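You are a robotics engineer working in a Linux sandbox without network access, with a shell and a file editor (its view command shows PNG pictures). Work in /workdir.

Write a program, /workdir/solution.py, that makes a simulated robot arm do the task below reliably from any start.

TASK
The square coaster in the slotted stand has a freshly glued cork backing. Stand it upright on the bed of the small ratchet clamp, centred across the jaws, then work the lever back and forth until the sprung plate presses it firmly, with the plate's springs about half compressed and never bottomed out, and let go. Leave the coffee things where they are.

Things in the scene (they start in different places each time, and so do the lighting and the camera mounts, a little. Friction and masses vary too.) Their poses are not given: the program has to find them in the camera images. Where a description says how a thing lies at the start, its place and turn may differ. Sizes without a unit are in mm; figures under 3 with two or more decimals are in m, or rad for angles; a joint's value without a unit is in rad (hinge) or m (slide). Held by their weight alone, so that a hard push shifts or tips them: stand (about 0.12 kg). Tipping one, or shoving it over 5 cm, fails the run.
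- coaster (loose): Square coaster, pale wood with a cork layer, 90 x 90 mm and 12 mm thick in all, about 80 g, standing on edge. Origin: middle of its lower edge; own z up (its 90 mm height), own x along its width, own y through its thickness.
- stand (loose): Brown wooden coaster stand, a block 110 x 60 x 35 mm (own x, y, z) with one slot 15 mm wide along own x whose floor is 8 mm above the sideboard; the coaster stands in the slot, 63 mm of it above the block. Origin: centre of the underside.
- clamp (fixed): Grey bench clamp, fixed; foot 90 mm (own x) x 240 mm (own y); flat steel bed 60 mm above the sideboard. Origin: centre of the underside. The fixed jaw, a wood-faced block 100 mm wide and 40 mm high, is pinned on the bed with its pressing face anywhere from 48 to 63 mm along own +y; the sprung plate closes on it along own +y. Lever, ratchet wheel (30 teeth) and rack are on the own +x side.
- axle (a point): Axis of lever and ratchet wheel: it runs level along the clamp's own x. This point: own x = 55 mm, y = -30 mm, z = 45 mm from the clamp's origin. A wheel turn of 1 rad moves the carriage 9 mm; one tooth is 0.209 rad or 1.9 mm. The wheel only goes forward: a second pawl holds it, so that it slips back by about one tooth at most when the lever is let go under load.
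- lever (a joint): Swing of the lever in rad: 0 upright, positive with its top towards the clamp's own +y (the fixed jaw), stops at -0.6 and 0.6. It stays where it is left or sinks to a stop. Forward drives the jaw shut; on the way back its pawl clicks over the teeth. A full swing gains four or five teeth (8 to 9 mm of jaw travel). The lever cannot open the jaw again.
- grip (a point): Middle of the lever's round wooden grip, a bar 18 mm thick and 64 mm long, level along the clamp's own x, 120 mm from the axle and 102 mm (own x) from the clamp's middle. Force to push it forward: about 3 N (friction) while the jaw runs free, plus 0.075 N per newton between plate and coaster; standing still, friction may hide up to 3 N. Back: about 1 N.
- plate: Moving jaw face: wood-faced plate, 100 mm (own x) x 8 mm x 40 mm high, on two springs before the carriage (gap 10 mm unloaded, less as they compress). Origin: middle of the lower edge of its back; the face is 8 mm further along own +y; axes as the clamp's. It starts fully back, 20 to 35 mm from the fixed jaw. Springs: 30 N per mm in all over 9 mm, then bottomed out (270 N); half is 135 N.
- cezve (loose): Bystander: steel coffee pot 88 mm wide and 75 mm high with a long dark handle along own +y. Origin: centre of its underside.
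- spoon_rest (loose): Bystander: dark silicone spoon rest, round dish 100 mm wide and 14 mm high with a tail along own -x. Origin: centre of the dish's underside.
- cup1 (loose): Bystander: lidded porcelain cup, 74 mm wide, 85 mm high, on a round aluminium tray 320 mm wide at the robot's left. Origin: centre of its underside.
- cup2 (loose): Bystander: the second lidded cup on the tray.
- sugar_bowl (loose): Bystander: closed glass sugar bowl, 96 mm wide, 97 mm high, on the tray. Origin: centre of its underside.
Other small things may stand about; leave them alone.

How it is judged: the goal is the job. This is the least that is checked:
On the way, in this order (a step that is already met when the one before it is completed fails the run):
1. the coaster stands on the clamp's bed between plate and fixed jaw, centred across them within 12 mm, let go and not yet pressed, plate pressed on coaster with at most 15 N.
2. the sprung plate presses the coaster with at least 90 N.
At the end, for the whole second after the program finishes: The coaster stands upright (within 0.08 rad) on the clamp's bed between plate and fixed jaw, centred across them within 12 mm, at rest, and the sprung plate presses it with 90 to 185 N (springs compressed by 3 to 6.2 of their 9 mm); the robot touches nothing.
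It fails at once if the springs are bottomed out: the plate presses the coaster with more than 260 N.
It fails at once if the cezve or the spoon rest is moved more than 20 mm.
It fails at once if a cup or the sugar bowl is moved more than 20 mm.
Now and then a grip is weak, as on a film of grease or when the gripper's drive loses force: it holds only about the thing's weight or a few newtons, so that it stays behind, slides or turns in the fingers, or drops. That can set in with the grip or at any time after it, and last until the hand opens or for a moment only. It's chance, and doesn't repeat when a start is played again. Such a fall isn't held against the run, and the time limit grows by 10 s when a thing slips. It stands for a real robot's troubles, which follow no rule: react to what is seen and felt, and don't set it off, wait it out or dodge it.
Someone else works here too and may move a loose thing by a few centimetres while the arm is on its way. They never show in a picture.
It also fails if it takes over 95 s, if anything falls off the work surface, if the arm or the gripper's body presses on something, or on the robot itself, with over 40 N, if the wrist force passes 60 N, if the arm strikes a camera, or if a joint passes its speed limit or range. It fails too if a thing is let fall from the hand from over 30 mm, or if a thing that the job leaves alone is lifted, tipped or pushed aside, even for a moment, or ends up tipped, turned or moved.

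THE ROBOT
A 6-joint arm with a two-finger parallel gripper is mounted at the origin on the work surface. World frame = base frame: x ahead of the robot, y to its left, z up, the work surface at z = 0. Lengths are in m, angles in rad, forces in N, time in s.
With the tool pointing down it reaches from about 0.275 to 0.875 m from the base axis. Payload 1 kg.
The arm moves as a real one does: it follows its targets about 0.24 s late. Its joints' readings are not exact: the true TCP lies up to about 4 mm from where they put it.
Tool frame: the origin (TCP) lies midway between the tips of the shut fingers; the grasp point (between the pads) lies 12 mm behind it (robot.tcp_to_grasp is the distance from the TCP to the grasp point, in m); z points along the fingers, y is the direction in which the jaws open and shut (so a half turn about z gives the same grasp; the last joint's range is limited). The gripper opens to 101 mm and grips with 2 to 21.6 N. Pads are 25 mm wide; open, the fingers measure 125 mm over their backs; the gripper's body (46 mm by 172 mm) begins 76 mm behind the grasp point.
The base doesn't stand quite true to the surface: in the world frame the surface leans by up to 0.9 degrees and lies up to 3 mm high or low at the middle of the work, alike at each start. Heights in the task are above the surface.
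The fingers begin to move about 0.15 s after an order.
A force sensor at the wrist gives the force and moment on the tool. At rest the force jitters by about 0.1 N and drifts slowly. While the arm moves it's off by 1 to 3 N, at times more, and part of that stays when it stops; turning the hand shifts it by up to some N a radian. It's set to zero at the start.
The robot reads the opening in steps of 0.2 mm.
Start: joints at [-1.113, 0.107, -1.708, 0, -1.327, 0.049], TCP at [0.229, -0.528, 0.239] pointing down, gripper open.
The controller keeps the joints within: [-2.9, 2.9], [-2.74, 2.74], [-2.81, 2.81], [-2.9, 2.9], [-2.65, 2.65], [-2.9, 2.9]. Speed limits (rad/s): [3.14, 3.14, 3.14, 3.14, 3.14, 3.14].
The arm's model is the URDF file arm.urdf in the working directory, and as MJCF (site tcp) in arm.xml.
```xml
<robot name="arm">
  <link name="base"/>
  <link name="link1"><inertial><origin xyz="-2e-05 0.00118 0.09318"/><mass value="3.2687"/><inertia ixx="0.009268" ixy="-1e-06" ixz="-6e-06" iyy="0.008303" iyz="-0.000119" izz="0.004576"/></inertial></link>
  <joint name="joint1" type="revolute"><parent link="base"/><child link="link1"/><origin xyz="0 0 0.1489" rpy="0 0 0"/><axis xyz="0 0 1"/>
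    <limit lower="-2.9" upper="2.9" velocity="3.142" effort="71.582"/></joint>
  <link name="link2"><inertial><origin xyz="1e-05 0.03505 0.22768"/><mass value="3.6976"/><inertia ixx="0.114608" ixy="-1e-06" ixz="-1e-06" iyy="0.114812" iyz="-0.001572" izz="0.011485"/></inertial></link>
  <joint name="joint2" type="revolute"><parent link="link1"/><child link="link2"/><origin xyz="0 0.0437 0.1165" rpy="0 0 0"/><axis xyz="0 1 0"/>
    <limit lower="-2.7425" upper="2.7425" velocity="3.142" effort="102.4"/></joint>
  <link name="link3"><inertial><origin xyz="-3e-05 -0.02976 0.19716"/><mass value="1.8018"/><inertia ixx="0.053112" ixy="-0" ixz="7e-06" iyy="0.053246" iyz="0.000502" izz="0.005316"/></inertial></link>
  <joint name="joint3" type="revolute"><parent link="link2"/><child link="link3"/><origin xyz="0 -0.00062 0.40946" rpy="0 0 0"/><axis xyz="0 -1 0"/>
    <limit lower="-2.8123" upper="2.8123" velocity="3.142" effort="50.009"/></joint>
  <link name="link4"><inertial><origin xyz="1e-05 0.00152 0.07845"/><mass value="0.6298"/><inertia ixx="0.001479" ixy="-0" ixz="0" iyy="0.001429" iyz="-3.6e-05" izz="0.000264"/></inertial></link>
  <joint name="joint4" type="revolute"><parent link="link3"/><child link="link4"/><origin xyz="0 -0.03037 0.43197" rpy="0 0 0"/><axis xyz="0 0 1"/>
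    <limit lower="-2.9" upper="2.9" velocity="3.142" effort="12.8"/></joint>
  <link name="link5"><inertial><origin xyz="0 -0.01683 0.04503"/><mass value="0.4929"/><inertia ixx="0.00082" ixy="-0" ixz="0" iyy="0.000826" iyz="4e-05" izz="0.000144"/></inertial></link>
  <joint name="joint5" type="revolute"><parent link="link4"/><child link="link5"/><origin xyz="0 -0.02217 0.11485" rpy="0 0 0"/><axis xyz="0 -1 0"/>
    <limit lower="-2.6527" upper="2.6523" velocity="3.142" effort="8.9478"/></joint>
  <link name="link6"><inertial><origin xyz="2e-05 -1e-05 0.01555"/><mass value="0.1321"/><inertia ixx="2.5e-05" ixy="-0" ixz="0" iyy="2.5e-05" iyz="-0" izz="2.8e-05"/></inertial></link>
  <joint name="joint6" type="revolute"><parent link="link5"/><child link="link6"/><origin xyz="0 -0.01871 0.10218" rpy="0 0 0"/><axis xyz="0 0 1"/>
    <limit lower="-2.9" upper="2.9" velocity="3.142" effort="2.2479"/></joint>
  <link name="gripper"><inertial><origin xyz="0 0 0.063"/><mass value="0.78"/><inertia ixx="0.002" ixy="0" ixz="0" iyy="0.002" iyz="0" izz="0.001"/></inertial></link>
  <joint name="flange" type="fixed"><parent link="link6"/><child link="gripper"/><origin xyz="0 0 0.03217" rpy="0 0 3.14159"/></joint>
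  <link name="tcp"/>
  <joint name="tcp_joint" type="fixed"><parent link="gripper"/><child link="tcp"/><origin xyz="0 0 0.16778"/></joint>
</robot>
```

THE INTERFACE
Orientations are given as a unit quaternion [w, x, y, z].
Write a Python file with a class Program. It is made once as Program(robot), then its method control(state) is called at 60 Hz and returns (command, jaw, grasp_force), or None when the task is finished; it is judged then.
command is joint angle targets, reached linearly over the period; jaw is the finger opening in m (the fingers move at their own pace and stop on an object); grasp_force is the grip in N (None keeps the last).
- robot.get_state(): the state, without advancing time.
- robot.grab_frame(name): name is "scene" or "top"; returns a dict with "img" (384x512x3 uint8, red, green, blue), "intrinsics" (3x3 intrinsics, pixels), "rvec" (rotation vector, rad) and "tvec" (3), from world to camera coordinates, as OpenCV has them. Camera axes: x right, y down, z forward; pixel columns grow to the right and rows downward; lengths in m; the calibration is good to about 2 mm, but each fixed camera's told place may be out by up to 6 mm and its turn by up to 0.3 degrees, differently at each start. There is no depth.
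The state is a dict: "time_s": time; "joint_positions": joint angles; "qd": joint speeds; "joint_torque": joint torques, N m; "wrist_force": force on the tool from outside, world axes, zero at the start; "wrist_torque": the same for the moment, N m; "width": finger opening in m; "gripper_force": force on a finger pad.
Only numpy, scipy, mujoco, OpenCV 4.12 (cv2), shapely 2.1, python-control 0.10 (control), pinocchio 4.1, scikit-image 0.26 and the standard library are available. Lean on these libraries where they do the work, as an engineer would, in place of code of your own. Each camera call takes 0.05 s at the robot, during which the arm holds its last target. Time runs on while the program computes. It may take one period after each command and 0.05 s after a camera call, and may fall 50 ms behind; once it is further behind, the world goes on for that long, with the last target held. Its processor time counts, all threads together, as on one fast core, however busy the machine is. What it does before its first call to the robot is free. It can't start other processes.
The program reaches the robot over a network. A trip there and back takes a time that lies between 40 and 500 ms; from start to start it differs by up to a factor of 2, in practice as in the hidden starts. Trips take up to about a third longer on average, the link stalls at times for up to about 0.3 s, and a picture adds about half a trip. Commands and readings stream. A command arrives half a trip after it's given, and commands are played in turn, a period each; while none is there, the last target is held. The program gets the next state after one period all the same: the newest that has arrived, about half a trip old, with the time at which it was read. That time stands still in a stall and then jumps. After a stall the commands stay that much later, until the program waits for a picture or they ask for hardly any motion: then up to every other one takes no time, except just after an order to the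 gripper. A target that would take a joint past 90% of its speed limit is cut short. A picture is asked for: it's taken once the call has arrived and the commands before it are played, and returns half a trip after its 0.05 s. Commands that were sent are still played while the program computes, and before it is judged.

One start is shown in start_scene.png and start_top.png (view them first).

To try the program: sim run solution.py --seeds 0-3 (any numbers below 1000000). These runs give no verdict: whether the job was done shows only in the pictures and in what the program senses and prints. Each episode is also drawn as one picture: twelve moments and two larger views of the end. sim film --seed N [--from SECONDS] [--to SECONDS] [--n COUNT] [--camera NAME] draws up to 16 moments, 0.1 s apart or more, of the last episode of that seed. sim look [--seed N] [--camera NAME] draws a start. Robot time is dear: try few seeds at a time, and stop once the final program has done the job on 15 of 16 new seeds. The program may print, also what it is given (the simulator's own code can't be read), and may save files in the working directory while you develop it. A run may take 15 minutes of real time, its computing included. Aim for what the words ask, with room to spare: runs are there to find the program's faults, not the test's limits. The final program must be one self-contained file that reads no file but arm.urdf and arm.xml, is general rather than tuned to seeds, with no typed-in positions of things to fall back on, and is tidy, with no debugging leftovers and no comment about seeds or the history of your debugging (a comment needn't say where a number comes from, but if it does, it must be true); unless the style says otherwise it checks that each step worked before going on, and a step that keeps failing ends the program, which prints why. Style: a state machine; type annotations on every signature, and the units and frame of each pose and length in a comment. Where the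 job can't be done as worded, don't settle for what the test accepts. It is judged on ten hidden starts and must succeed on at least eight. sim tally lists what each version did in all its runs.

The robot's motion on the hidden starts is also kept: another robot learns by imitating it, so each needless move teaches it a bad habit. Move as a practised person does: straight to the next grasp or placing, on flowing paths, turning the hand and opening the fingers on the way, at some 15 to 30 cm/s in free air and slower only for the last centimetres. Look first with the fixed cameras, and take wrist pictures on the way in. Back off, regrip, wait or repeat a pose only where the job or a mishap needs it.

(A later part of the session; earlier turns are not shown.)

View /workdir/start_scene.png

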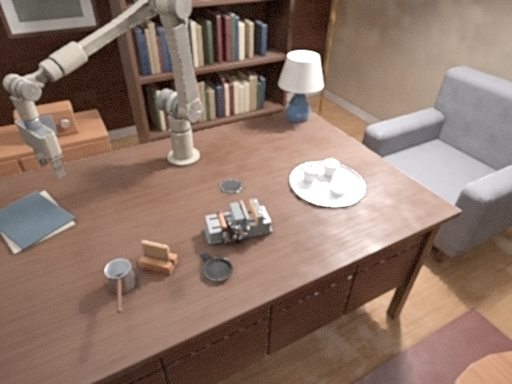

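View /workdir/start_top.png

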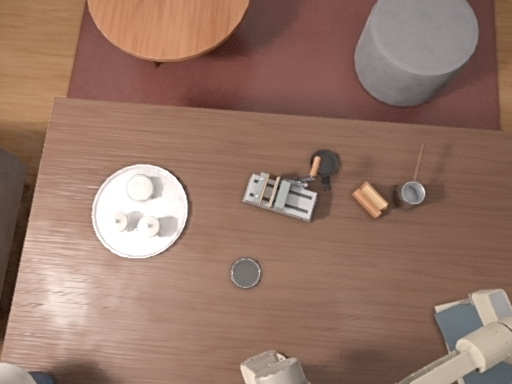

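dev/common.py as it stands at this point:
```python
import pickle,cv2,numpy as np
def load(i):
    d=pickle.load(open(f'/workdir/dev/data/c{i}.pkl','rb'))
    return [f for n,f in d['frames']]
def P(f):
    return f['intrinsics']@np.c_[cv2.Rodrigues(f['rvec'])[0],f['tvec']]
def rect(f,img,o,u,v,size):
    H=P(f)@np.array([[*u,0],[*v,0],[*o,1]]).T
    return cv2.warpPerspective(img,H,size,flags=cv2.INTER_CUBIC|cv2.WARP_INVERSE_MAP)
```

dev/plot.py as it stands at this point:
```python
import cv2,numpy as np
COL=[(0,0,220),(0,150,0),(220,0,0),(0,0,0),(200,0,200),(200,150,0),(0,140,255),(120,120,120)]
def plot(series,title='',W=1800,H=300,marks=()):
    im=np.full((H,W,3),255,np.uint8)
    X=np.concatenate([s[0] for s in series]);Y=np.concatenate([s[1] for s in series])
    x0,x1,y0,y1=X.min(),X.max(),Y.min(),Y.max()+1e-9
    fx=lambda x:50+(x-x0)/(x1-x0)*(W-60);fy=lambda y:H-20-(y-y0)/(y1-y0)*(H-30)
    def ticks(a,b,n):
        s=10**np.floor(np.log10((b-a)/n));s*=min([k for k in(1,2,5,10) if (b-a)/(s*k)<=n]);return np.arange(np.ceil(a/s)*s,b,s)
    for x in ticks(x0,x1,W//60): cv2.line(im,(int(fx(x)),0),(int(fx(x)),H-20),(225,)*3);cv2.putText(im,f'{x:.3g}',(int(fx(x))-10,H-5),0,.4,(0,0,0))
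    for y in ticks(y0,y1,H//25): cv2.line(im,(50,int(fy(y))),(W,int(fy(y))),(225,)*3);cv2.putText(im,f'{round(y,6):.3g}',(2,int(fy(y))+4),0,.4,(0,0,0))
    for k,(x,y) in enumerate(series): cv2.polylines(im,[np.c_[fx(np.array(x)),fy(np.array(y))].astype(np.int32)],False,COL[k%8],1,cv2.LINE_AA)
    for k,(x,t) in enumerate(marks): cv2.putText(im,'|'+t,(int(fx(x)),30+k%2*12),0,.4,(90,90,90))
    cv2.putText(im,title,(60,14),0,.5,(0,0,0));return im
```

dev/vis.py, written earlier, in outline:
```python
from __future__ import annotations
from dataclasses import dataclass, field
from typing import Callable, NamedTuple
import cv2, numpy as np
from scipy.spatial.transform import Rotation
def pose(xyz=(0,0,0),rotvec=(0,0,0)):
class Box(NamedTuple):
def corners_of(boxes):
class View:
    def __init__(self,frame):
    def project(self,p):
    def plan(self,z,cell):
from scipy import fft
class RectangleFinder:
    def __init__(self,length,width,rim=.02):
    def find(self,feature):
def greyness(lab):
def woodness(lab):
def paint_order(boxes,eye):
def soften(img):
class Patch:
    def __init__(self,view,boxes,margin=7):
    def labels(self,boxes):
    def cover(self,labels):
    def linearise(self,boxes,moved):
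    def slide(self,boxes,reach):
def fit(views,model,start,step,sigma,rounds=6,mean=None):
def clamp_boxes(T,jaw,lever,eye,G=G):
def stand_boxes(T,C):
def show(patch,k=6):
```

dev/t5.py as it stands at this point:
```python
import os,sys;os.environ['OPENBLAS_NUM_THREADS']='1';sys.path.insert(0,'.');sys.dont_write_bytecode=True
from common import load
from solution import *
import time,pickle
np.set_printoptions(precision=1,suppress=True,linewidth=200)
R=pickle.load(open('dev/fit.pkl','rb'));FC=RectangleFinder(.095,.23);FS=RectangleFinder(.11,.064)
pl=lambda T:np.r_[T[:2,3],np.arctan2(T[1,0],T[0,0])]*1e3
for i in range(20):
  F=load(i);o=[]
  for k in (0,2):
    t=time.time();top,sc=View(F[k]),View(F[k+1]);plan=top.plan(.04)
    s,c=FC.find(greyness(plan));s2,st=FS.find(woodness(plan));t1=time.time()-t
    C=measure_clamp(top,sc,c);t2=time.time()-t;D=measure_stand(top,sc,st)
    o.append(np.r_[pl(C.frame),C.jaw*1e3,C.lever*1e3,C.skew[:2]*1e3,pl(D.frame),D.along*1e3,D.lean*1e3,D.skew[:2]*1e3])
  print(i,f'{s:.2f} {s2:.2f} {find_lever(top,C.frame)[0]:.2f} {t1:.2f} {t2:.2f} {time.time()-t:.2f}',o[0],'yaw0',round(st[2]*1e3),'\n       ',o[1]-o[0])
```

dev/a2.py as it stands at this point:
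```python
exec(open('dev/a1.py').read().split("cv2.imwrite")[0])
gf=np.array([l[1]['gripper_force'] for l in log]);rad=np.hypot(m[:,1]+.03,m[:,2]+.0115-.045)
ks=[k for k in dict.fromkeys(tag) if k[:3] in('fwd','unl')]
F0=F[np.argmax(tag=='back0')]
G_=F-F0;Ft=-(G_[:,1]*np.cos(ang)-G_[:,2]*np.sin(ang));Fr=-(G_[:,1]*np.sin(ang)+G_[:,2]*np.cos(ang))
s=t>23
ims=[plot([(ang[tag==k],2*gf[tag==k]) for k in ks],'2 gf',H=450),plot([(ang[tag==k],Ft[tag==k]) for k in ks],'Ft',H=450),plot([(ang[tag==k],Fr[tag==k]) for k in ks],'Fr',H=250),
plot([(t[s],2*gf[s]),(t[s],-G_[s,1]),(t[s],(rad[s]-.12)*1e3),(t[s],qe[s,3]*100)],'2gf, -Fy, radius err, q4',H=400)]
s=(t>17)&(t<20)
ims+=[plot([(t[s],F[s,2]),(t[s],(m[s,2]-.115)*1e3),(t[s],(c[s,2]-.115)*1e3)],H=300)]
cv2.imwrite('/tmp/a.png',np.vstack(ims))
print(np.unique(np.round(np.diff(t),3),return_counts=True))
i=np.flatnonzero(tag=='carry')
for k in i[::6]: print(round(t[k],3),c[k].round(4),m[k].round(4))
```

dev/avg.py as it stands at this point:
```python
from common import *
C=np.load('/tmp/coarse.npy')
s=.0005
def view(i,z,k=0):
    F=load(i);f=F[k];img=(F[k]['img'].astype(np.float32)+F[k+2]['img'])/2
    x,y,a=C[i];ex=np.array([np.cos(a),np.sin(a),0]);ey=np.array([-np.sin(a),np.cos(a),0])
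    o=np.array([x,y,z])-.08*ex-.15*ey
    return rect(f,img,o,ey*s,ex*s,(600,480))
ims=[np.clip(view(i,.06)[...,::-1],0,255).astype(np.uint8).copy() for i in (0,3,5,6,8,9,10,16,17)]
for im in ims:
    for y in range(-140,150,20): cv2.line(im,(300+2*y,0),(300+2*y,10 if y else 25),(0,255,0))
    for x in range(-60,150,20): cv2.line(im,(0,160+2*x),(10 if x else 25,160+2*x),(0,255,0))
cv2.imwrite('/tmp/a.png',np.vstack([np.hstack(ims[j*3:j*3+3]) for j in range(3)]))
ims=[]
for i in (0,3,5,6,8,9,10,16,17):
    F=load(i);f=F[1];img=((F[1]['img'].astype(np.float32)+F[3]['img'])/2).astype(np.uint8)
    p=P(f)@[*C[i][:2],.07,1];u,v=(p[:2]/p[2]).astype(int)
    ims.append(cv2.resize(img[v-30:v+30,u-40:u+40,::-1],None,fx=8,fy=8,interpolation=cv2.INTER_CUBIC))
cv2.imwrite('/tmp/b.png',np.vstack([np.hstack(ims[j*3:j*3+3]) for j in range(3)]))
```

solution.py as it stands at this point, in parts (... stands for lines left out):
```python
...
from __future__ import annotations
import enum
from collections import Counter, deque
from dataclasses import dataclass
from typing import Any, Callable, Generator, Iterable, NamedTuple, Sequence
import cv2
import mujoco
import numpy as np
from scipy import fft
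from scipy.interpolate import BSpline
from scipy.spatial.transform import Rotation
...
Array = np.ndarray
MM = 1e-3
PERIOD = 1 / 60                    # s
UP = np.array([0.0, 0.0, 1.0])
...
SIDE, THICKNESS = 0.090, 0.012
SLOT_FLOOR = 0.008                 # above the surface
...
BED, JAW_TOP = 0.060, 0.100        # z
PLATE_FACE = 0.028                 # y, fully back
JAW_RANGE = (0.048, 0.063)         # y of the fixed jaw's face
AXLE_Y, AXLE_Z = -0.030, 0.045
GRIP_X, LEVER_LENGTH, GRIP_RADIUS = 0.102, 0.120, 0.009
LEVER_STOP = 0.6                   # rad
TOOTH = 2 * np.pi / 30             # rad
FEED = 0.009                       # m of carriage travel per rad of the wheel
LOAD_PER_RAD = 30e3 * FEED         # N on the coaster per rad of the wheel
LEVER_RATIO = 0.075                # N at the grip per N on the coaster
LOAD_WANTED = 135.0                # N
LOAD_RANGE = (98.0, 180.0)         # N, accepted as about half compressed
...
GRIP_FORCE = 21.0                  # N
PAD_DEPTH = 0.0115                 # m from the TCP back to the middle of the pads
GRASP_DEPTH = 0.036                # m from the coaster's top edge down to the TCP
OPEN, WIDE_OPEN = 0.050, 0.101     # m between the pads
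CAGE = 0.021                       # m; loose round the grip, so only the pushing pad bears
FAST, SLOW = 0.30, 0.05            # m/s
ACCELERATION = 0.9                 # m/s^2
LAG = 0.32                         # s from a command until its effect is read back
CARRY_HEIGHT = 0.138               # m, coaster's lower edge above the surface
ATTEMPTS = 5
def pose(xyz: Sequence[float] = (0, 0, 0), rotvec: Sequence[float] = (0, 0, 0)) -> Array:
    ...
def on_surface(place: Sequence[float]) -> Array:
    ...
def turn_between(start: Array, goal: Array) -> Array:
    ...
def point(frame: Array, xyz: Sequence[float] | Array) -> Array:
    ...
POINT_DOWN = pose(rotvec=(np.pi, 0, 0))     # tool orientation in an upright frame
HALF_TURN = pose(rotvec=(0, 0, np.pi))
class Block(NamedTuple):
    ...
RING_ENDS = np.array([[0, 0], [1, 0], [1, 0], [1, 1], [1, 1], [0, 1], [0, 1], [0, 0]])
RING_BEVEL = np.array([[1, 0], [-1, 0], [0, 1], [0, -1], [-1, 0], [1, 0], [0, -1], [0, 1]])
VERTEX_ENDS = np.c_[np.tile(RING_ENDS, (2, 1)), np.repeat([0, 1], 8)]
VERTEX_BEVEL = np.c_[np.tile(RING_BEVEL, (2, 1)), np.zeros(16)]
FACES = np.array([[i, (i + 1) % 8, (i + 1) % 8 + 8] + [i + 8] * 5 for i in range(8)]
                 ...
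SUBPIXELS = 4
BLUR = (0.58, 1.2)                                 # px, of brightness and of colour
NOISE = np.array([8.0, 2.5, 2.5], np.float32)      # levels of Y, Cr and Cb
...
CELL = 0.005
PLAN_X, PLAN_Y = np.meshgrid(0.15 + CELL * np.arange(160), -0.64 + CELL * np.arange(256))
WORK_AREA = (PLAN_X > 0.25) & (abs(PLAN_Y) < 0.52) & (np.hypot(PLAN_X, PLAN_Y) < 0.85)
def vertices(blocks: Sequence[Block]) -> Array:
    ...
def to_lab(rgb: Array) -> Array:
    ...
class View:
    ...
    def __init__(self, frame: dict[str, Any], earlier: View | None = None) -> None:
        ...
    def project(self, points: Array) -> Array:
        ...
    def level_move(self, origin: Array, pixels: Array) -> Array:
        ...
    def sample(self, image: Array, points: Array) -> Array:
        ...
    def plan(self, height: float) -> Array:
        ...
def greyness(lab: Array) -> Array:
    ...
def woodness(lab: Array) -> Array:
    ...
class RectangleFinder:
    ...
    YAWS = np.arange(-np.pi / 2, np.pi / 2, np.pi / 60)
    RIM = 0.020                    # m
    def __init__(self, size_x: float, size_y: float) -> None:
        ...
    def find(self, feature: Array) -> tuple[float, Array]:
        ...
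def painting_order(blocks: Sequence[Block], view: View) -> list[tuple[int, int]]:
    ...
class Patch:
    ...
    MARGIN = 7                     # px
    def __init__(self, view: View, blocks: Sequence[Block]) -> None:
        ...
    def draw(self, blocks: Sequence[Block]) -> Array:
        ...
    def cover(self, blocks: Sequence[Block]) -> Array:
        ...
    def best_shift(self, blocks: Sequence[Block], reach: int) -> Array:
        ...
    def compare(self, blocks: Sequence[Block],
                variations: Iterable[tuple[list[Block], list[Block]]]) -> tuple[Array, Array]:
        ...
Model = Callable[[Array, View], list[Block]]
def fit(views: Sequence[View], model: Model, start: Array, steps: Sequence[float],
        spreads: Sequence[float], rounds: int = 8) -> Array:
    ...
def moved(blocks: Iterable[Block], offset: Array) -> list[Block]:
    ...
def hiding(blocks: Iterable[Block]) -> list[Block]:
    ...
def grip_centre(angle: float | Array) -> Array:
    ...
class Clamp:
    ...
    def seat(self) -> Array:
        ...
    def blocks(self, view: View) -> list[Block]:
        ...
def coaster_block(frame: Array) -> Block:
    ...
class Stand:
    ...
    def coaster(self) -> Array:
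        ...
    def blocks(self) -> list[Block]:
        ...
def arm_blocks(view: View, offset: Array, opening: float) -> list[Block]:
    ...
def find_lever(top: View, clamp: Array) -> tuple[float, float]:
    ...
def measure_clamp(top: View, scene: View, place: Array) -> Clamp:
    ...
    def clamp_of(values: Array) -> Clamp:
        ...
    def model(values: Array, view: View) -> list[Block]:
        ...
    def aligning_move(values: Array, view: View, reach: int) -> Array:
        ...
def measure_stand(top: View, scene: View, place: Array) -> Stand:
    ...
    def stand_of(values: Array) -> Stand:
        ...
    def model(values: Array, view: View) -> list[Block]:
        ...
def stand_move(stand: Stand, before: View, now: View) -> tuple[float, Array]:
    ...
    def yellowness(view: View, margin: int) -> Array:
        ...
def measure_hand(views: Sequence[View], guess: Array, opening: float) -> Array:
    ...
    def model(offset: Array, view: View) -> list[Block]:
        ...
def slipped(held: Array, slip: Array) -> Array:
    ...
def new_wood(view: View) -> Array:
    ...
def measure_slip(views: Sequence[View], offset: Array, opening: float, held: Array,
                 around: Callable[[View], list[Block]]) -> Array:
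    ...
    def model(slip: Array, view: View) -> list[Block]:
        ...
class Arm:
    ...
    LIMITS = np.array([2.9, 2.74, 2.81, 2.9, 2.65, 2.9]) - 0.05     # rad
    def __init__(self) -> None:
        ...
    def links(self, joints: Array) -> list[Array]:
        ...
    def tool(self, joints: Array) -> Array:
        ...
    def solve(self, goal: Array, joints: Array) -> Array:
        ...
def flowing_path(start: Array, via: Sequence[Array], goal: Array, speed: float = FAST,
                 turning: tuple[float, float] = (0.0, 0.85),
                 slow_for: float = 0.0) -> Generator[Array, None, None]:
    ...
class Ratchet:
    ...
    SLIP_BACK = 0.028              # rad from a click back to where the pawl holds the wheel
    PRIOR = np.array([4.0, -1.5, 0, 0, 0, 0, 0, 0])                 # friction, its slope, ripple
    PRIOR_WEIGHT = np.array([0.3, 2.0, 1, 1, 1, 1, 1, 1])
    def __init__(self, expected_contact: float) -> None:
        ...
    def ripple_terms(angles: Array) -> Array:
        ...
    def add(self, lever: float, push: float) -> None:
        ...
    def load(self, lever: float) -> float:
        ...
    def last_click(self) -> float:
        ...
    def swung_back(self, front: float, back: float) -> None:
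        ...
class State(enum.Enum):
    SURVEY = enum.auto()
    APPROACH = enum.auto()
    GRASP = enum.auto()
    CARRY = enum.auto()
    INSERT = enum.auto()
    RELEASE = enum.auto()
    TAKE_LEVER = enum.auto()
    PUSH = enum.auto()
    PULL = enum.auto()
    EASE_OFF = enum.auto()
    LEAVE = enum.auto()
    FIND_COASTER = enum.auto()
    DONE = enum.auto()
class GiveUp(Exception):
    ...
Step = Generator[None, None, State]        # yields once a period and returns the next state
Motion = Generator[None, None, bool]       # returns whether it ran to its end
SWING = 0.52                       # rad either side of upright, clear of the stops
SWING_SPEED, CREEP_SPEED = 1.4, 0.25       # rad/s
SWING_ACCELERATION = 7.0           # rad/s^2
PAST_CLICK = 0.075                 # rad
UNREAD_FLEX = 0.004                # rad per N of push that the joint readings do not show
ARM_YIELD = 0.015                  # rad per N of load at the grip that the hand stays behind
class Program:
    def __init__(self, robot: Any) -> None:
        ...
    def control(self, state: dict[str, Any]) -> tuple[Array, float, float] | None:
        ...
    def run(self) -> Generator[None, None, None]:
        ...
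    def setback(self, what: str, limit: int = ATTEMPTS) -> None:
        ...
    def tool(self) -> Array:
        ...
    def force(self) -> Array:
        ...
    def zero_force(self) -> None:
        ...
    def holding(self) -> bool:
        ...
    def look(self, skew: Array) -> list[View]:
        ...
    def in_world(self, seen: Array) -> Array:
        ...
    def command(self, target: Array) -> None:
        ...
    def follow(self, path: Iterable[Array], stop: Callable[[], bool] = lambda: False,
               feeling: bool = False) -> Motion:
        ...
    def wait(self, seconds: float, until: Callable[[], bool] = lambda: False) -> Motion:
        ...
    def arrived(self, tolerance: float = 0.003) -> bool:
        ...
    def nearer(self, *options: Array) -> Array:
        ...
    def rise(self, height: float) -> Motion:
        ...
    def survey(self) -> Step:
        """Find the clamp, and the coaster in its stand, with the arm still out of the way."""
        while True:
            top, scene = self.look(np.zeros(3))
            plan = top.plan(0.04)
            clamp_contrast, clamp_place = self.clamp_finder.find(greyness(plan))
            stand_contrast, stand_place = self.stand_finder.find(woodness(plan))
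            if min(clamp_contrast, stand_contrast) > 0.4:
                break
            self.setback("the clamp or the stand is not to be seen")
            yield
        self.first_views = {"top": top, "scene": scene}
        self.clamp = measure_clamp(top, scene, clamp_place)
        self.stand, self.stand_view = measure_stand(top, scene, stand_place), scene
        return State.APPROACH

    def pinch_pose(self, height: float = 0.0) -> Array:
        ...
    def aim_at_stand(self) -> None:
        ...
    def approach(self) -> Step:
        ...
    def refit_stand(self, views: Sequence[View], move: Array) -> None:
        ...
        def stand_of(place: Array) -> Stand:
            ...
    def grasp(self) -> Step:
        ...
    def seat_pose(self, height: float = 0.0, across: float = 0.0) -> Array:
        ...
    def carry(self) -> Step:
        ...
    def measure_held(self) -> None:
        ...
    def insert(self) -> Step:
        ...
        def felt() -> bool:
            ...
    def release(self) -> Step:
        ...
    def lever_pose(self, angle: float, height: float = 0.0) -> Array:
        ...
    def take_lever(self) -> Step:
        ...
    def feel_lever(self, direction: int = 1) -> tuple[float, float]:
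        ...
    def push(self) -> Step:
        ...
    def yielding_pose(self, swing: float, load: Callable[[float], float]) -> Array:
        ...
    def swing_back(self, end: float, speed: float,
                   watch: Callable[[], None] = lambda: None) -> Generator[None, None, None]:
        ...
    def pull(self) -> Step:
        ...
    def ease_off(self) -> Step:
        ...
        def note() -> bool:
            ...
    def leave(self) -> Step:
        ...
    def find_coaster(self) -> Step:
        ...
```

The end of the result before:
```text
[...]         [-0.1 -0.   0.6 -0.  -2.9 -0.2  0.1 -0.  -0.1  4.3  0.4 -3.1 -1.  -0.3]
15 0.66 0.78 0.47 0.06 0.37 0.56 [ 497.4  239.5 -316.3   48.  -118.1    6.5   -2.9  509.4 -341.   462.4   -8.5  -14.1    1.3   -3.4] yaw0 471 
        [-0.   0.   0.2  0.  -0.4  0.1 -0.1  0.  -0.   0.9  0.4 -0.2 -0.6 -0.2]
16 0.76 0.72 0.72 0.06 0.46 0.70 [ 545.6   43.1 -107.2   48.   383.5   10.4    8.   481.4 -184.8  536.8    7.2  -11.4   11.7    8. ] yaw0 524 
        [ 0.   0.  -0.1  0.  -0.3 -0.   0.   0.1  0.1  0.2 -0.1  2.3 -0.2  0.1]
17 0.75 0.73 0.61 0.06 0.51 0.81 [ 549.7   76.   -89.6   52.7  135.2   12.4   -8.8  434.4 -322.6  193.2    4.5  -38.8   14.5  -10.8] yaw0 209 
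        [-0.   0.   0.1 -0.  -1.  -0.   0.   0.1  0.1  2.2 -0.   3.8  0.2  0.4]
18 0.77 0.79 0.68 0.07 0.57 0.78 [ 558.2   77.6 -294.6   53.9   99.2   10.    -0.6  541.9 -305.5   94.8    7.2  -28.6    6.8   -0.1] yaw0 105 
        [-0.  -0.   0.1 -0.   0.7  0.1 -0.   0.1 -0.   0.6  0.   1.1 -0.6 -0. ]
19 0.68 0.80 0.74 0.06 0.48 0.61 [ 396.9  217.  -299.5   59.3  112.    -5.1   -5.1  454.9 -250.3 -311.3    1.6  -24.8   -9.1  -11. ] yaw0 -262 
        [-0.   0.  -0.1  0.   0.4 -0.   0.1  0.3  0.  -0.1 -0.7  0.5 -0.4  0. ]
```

```bash
cd /workdir; cat > dev/t6.py <<'E'
import os,sys;os.environ['OPENBLAS_NUM_THREADS']='1';sys.path.insert(0,'.');sys.dont_write_bytecode=True
from common import load
from solution import *
from plot import plot
from vis import tile
import dataclasses as dc
FC=RectangleFinder(.095,.23);FS=RectangleFinder(.11,.064)
def cost(p,b):
    r,_=p.compare(b,[(b,b)]);return np.log1p((r**2).sum(1)/4).sum()
ims=[];ims2=[];ims3=[]
for i in range(20):
    F=load(i);top,sc=View(F[0]),View(F[1]);plan=top.plan(.04)
    C=measure_clamp(top,sc,FC.find(greyness(plan))[1]);D=measure_stand(top,sc,FS.find(woodness(plan))[1])
    js=np.arange(44,68.);S=[]
    sc.skew=C.skew
    for v in(top,sc):
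        p=Patch(v,C.blocks(v));c=np.array([cost(p,dc.replace(C,jaw=j*MM).blocks(v)) for j in js]);S.append((js,c-c.min()))
    ims.append(plot(S+[(np.array([C.jaw*1e3]*2),np.array([0,50]))],f'{i}',W=380,H=190))
    sc.skew=D.skew;S=[];ys=np.arange(-8,8.1,.5)
    for v in(top,sc):
        p=Patch(v,D.blocks());c=np.array([cost(p,moved(D.blocks(),D.frame[:3,1]*y*MM)) for y in ys]);S.append((ys,c-c.min()))
    ims2.append(plot(S,f'{i}',W=380,H=190))
    if i in(1,7,12,19,15,2,9,3):
        p=Patch(top,D.blocks());im=cv2.resize(top.rgb[p.corner[1]:p.corner[1]+p.height,p.corner[0]:p.corner[0]+p.width,::-1],None,fx=10,fy=10,interpolation=cv2.INTER_CUBIC)
        uv=(top.project(vertices(D.blocks()))-p.corner+.5)*10
        for b,f in p.faces: cv2.polylines(im,[uv[b][FACES[f]].astype(np.int32)],True,(255,0,0) if b==3 else (0,160,0))
        ims3.append(im)
cv2.imwrite('/tmp/a.png',tile(ims+ims2,5));cv2.imwrite('/tmp/b.png',tile(ims3,4))
E
python dev/t6.py
```

View /tmp/a.png

View /tmp/b.png

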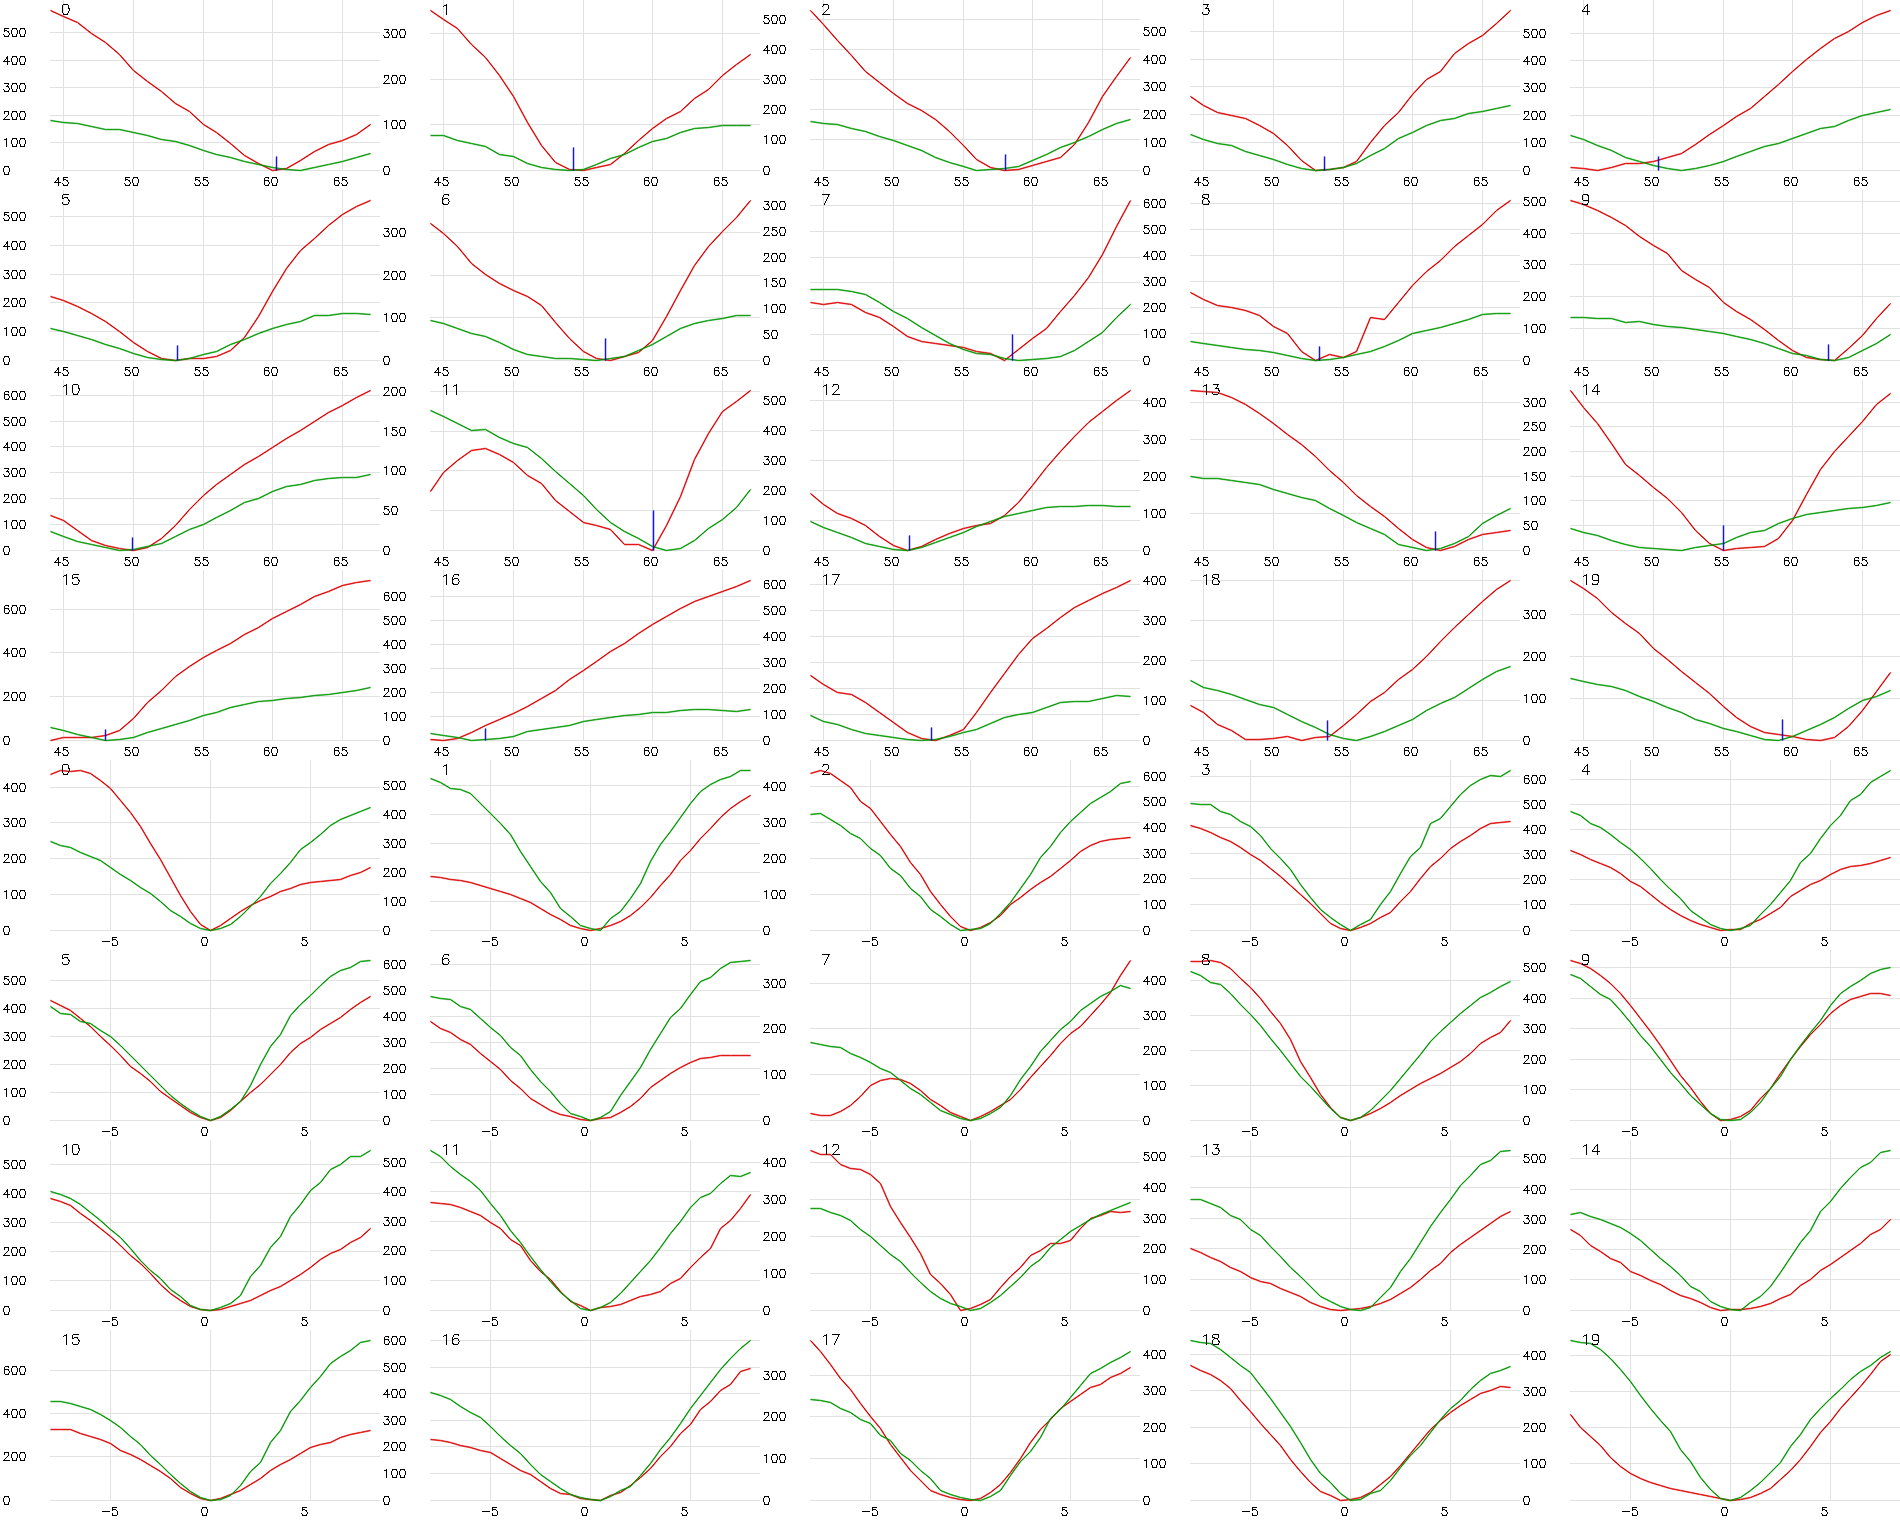

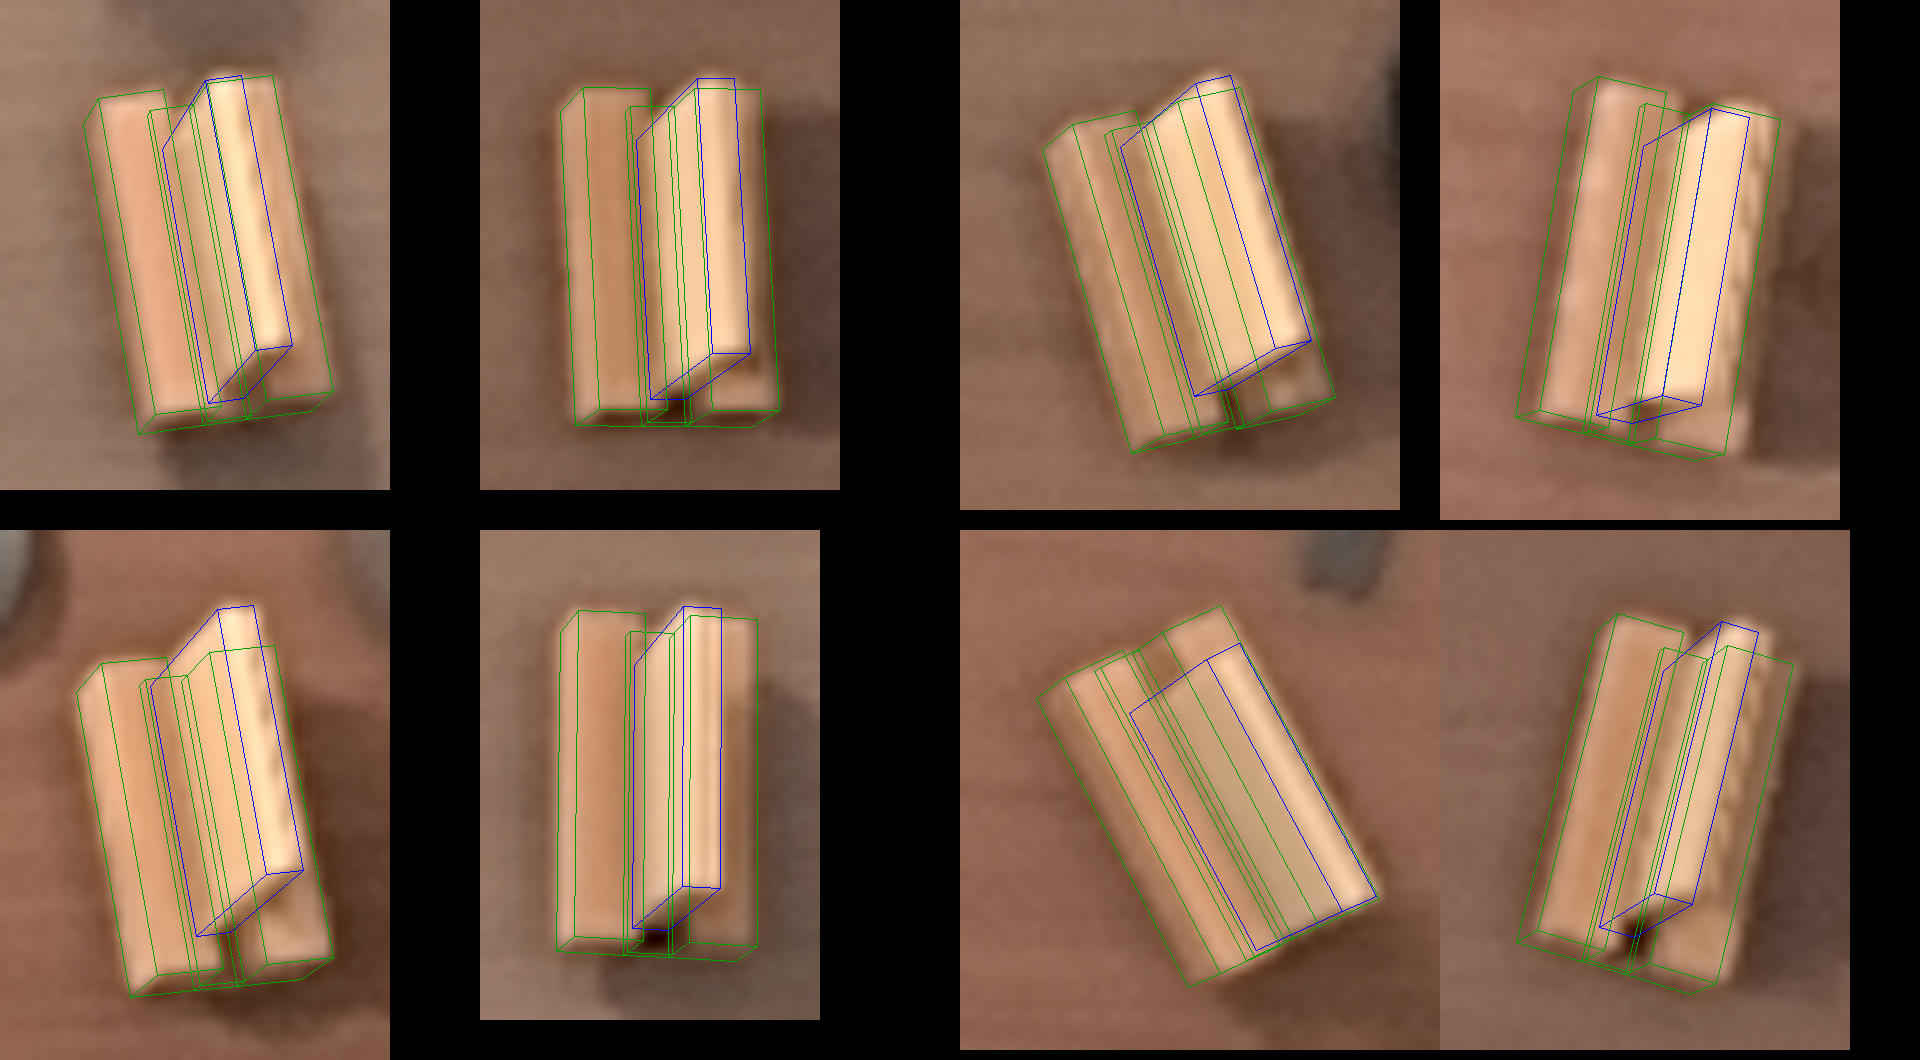

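```bash
cd /workdir; python - <<'E'
s=open('solution.py').read()
s=s.replace("""            plan = top.plan(0.04)
            clamp_contrast, clamp_place = self.clamp_finder.find(greyness(plan))
            stand_contrast, stand_place = self.stand_finder.find(woodness(plan))
""","""            clamp_contrast, clamp_place = self.clamp_finder.find(greyness(top.plan(0.04)))
            stand_contrast, stand_place = self.stand_finder.find(woodness(top.plan(0.022)))
""")
open('solution.py','w').write(s)
E
sed -i 's/woodness(plan)/woodness(top.plan(.022))/' dev/t5.py; sed -i "s/,o\[0\],'yaw0'.*/,o[0][7:],o[0][12:]-o[0][5:7],st*1e3-o[0][7:10],(o[1]-o[0])[7:10])/" dev/t5.py; python dev/t5.py; sim run dev/wrap.py --seeds 15-16
```

```text
0 0.75 0.67 0.79 0.07 0.55 0.78 [ 454.3 -219.5 -192.4    0.6  -26.7  -15.1    2.8] [-0.2 -2.8] [ 5.7 -0.5 35.3] [ 0.4 -0.  -1.2]
1 0.76 0.72 0.47 0.06 0.49 0.65 [ 540.8 -184.1   99.8   -4.4  -14.9    8.4  -13. ] [-1.3 -1.3] [ 4.2 -0.9  4.9] [-0.2 -0.  -4.3]
2 0.76 0.83 0.88 0.13 0.73 0.96 [ 489.8 -283.   -94.6   -1.7  -24.9   -4.3    5.3] [0.1 3.2] [  5.2   3.  -10.1] [ 0.1 -0.1  2.7]
3 0.77 0.78 0.53 0.08 0.47 0.73 [ 595.4 -360.7  303.4    3.5  -40.7    2.1    5.3] [-3.1  5.4] [  4.6   0.7 -41.6] [ 0.  -0.   0.7]
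4 0.69 0.77 0.55 0.08 0.55 0.81 [ 474.5 -327.8  494.4    7.3  -54.7   -0.5   -2.2] [ 1.9 -6.2] [  0.5  -2.2 -23.1] [-0.   0.   0.4]
5 0.77 0.76 0.53 0.06 0.43 0.59 [ 530.3 -278.8  257.4    5.5  -19.3    2.1   -3.8] [-1.   1.6] [ 9.7 -1.2  4.4] [-0.1 -0.2  0.3]
6 0.72 0.81 0.83 0.08 0.53 0.86 [ 558.9 -340.9  188.     4.7  -42.6    3.8    1.5] [1.1 2.2] [ 6.1  0.9 21.5] [0.3 0.1 0.6]
7 0.70 0.73 0.55 0.11 0.71 0.85 [ 398.8 -271.1 -138.    -5.4  -26.1   -6.5    6.7] [-3.4  0.9] [ 1.2  1.1 33.3] [ 0.8 -0.1  1.1]
8 0.77 0.72 0.63 0.07 0.37 0.52 [ 487.9 -224.  -370.4    1.6  -26.    11.4    0.3] [-3.  3.] [ 2.1 -1.  56.3] [ 0.1 -0.1 -1.1]
9 0.75 0.77 0.85 0.07 0.48 0.76 [ 582.3 -336.9   63.5    6.9  -23.6   -9.     2.7] [0.9 1.1] [  7.7   1.9 -63.5] [0.  0.  0.7]
10 0.73 0.81 0.76 0.08 0.61 1.03 [ 533.3 -254.8  152.2    4.5  -22.6    6.7    4.6] [ 2.  -0.7] [ 6.7 -0.2  4.9] [0.1 0.  3. ]
11 0.76 0.69 0.75 0.11 0.62 0.91 [ 540.3 -297.7 -629.7   -6.3  -30.8    2.1   -5.8] [-5.3  0.3] [ 4.7 -2.3  1.4] [-0.1  0.   2.1]
12 0.64 0.66 0.51 0.08 0.62 0.93 [ 484.  -202.8 -118.2   -2.   -15.5   11.7   -4.1] [-2.9  6. ] [ 6.   2.8 13.5] [ 0.3 -0.  -0. ]
13 0.71 0.71 0.48 0.05 0.29 0.53 [ 521.3 -172.1  244.5    3.   -23.5   -0.7   -3.3] [0.2 1. ] [ 8.7  2.1 17.3] [ 0.2  0.  -0.1]
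14 0.76 0.68 0.39 0.05 0.28 0.51 [ 488.5 -252.1  383.9   -1.   -20.9   -0.2   -3.2] [-0.4  0.3] [ 1.5 -2.9 34.9] [ 0.6 -0.1 -1. ]
15 0.66 0.79 0.47 0.05 0.34 0.55 [ 509.5 -341.2  464.6   -8.2  -17.     0.9   -3.5] [-5.6 -0.6] [ 0.5 -3.8  6.6] [-0.1  0.  -1.8]
16 0.76 0.73 0.72 0.06 0.55 0.73 [ 481.5 -184.9  539.3    7.3  -10.6   11.     7.9] [ 0.6 -0.1] [  3.5  -0.1 -15.7] [ 0.  -0.1 -0.6]
17 0.75 0.74 0.61 0.06 0.41 0.64 [ 434.5 -322.7  193.     4.6  -40.2   14.5  -10.8] [ 2.1 -2. ] [  5.5  -2.3 -35.9] [0.1 0.1 1.8]
18 0.77 0.79 0.68 0.06 0.46 0.67 [ 541.9 -305.5   94.     7.1  -27.7    7.7    0. ] [-2.3  0.7] [ 8.1  0.5 10.7] [ 0.1 -0.1  0.8]
19 0.68 0.80 0.74 0.05 0.44 0.63 [ 454.8 -253.7 -306.9    1.8  -24.4   -9.2   -7.6] [-4.1 -2.5] [ 5.2 -1.3 45.1] [-0.1  0.  -0.9]
seed 15: ran (17.32 s, 0.52 s of it while the program computed)
  peaks (forces smoothed over 0.04 s; joint_speed as a share of its limit): {'wrist_N': 26.71, 'joint_speed': 0.6}
  printed:
    8.6 s: the coaster missed the gap
    10.4 s: the coaster missed the gap
    12.2 s: the coaster missed the gap
    14.1 s: the coaster missed the gap
    Gave up in INSERT: the coaster missed the gap, 5 times
    id 101 APPROACH@0.0 GRASP@2.3 CARRY@3.9 INSERT@6.8
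seed 16: ran (14.96 s, 0.47 s of it while the program computed)
  peaks (forces smoothed over 0.04 s; joint_speed as a share of its limit): {'wrist_N': 23.91, 'joint_speed': 0.65}
  printed:
    7.0 s: the coaster missed the gap
    8.6 s: the coaster missed the gap
    10.3 s: the coaster missed the gap
    11.9 s: the coaster missed the gap
    Gave up in INSERT: the coaster missed the gap, 5 times
    id 100 APPROACH@0.0 GRASP@2.4 CARRY@3.9 INSERT@5.6
seed 15 drawn, picture: /workdir/pics/film_23_15.png
seed 16 drawn, picture: /workdir/pics/film_23_16.png
2 run
```

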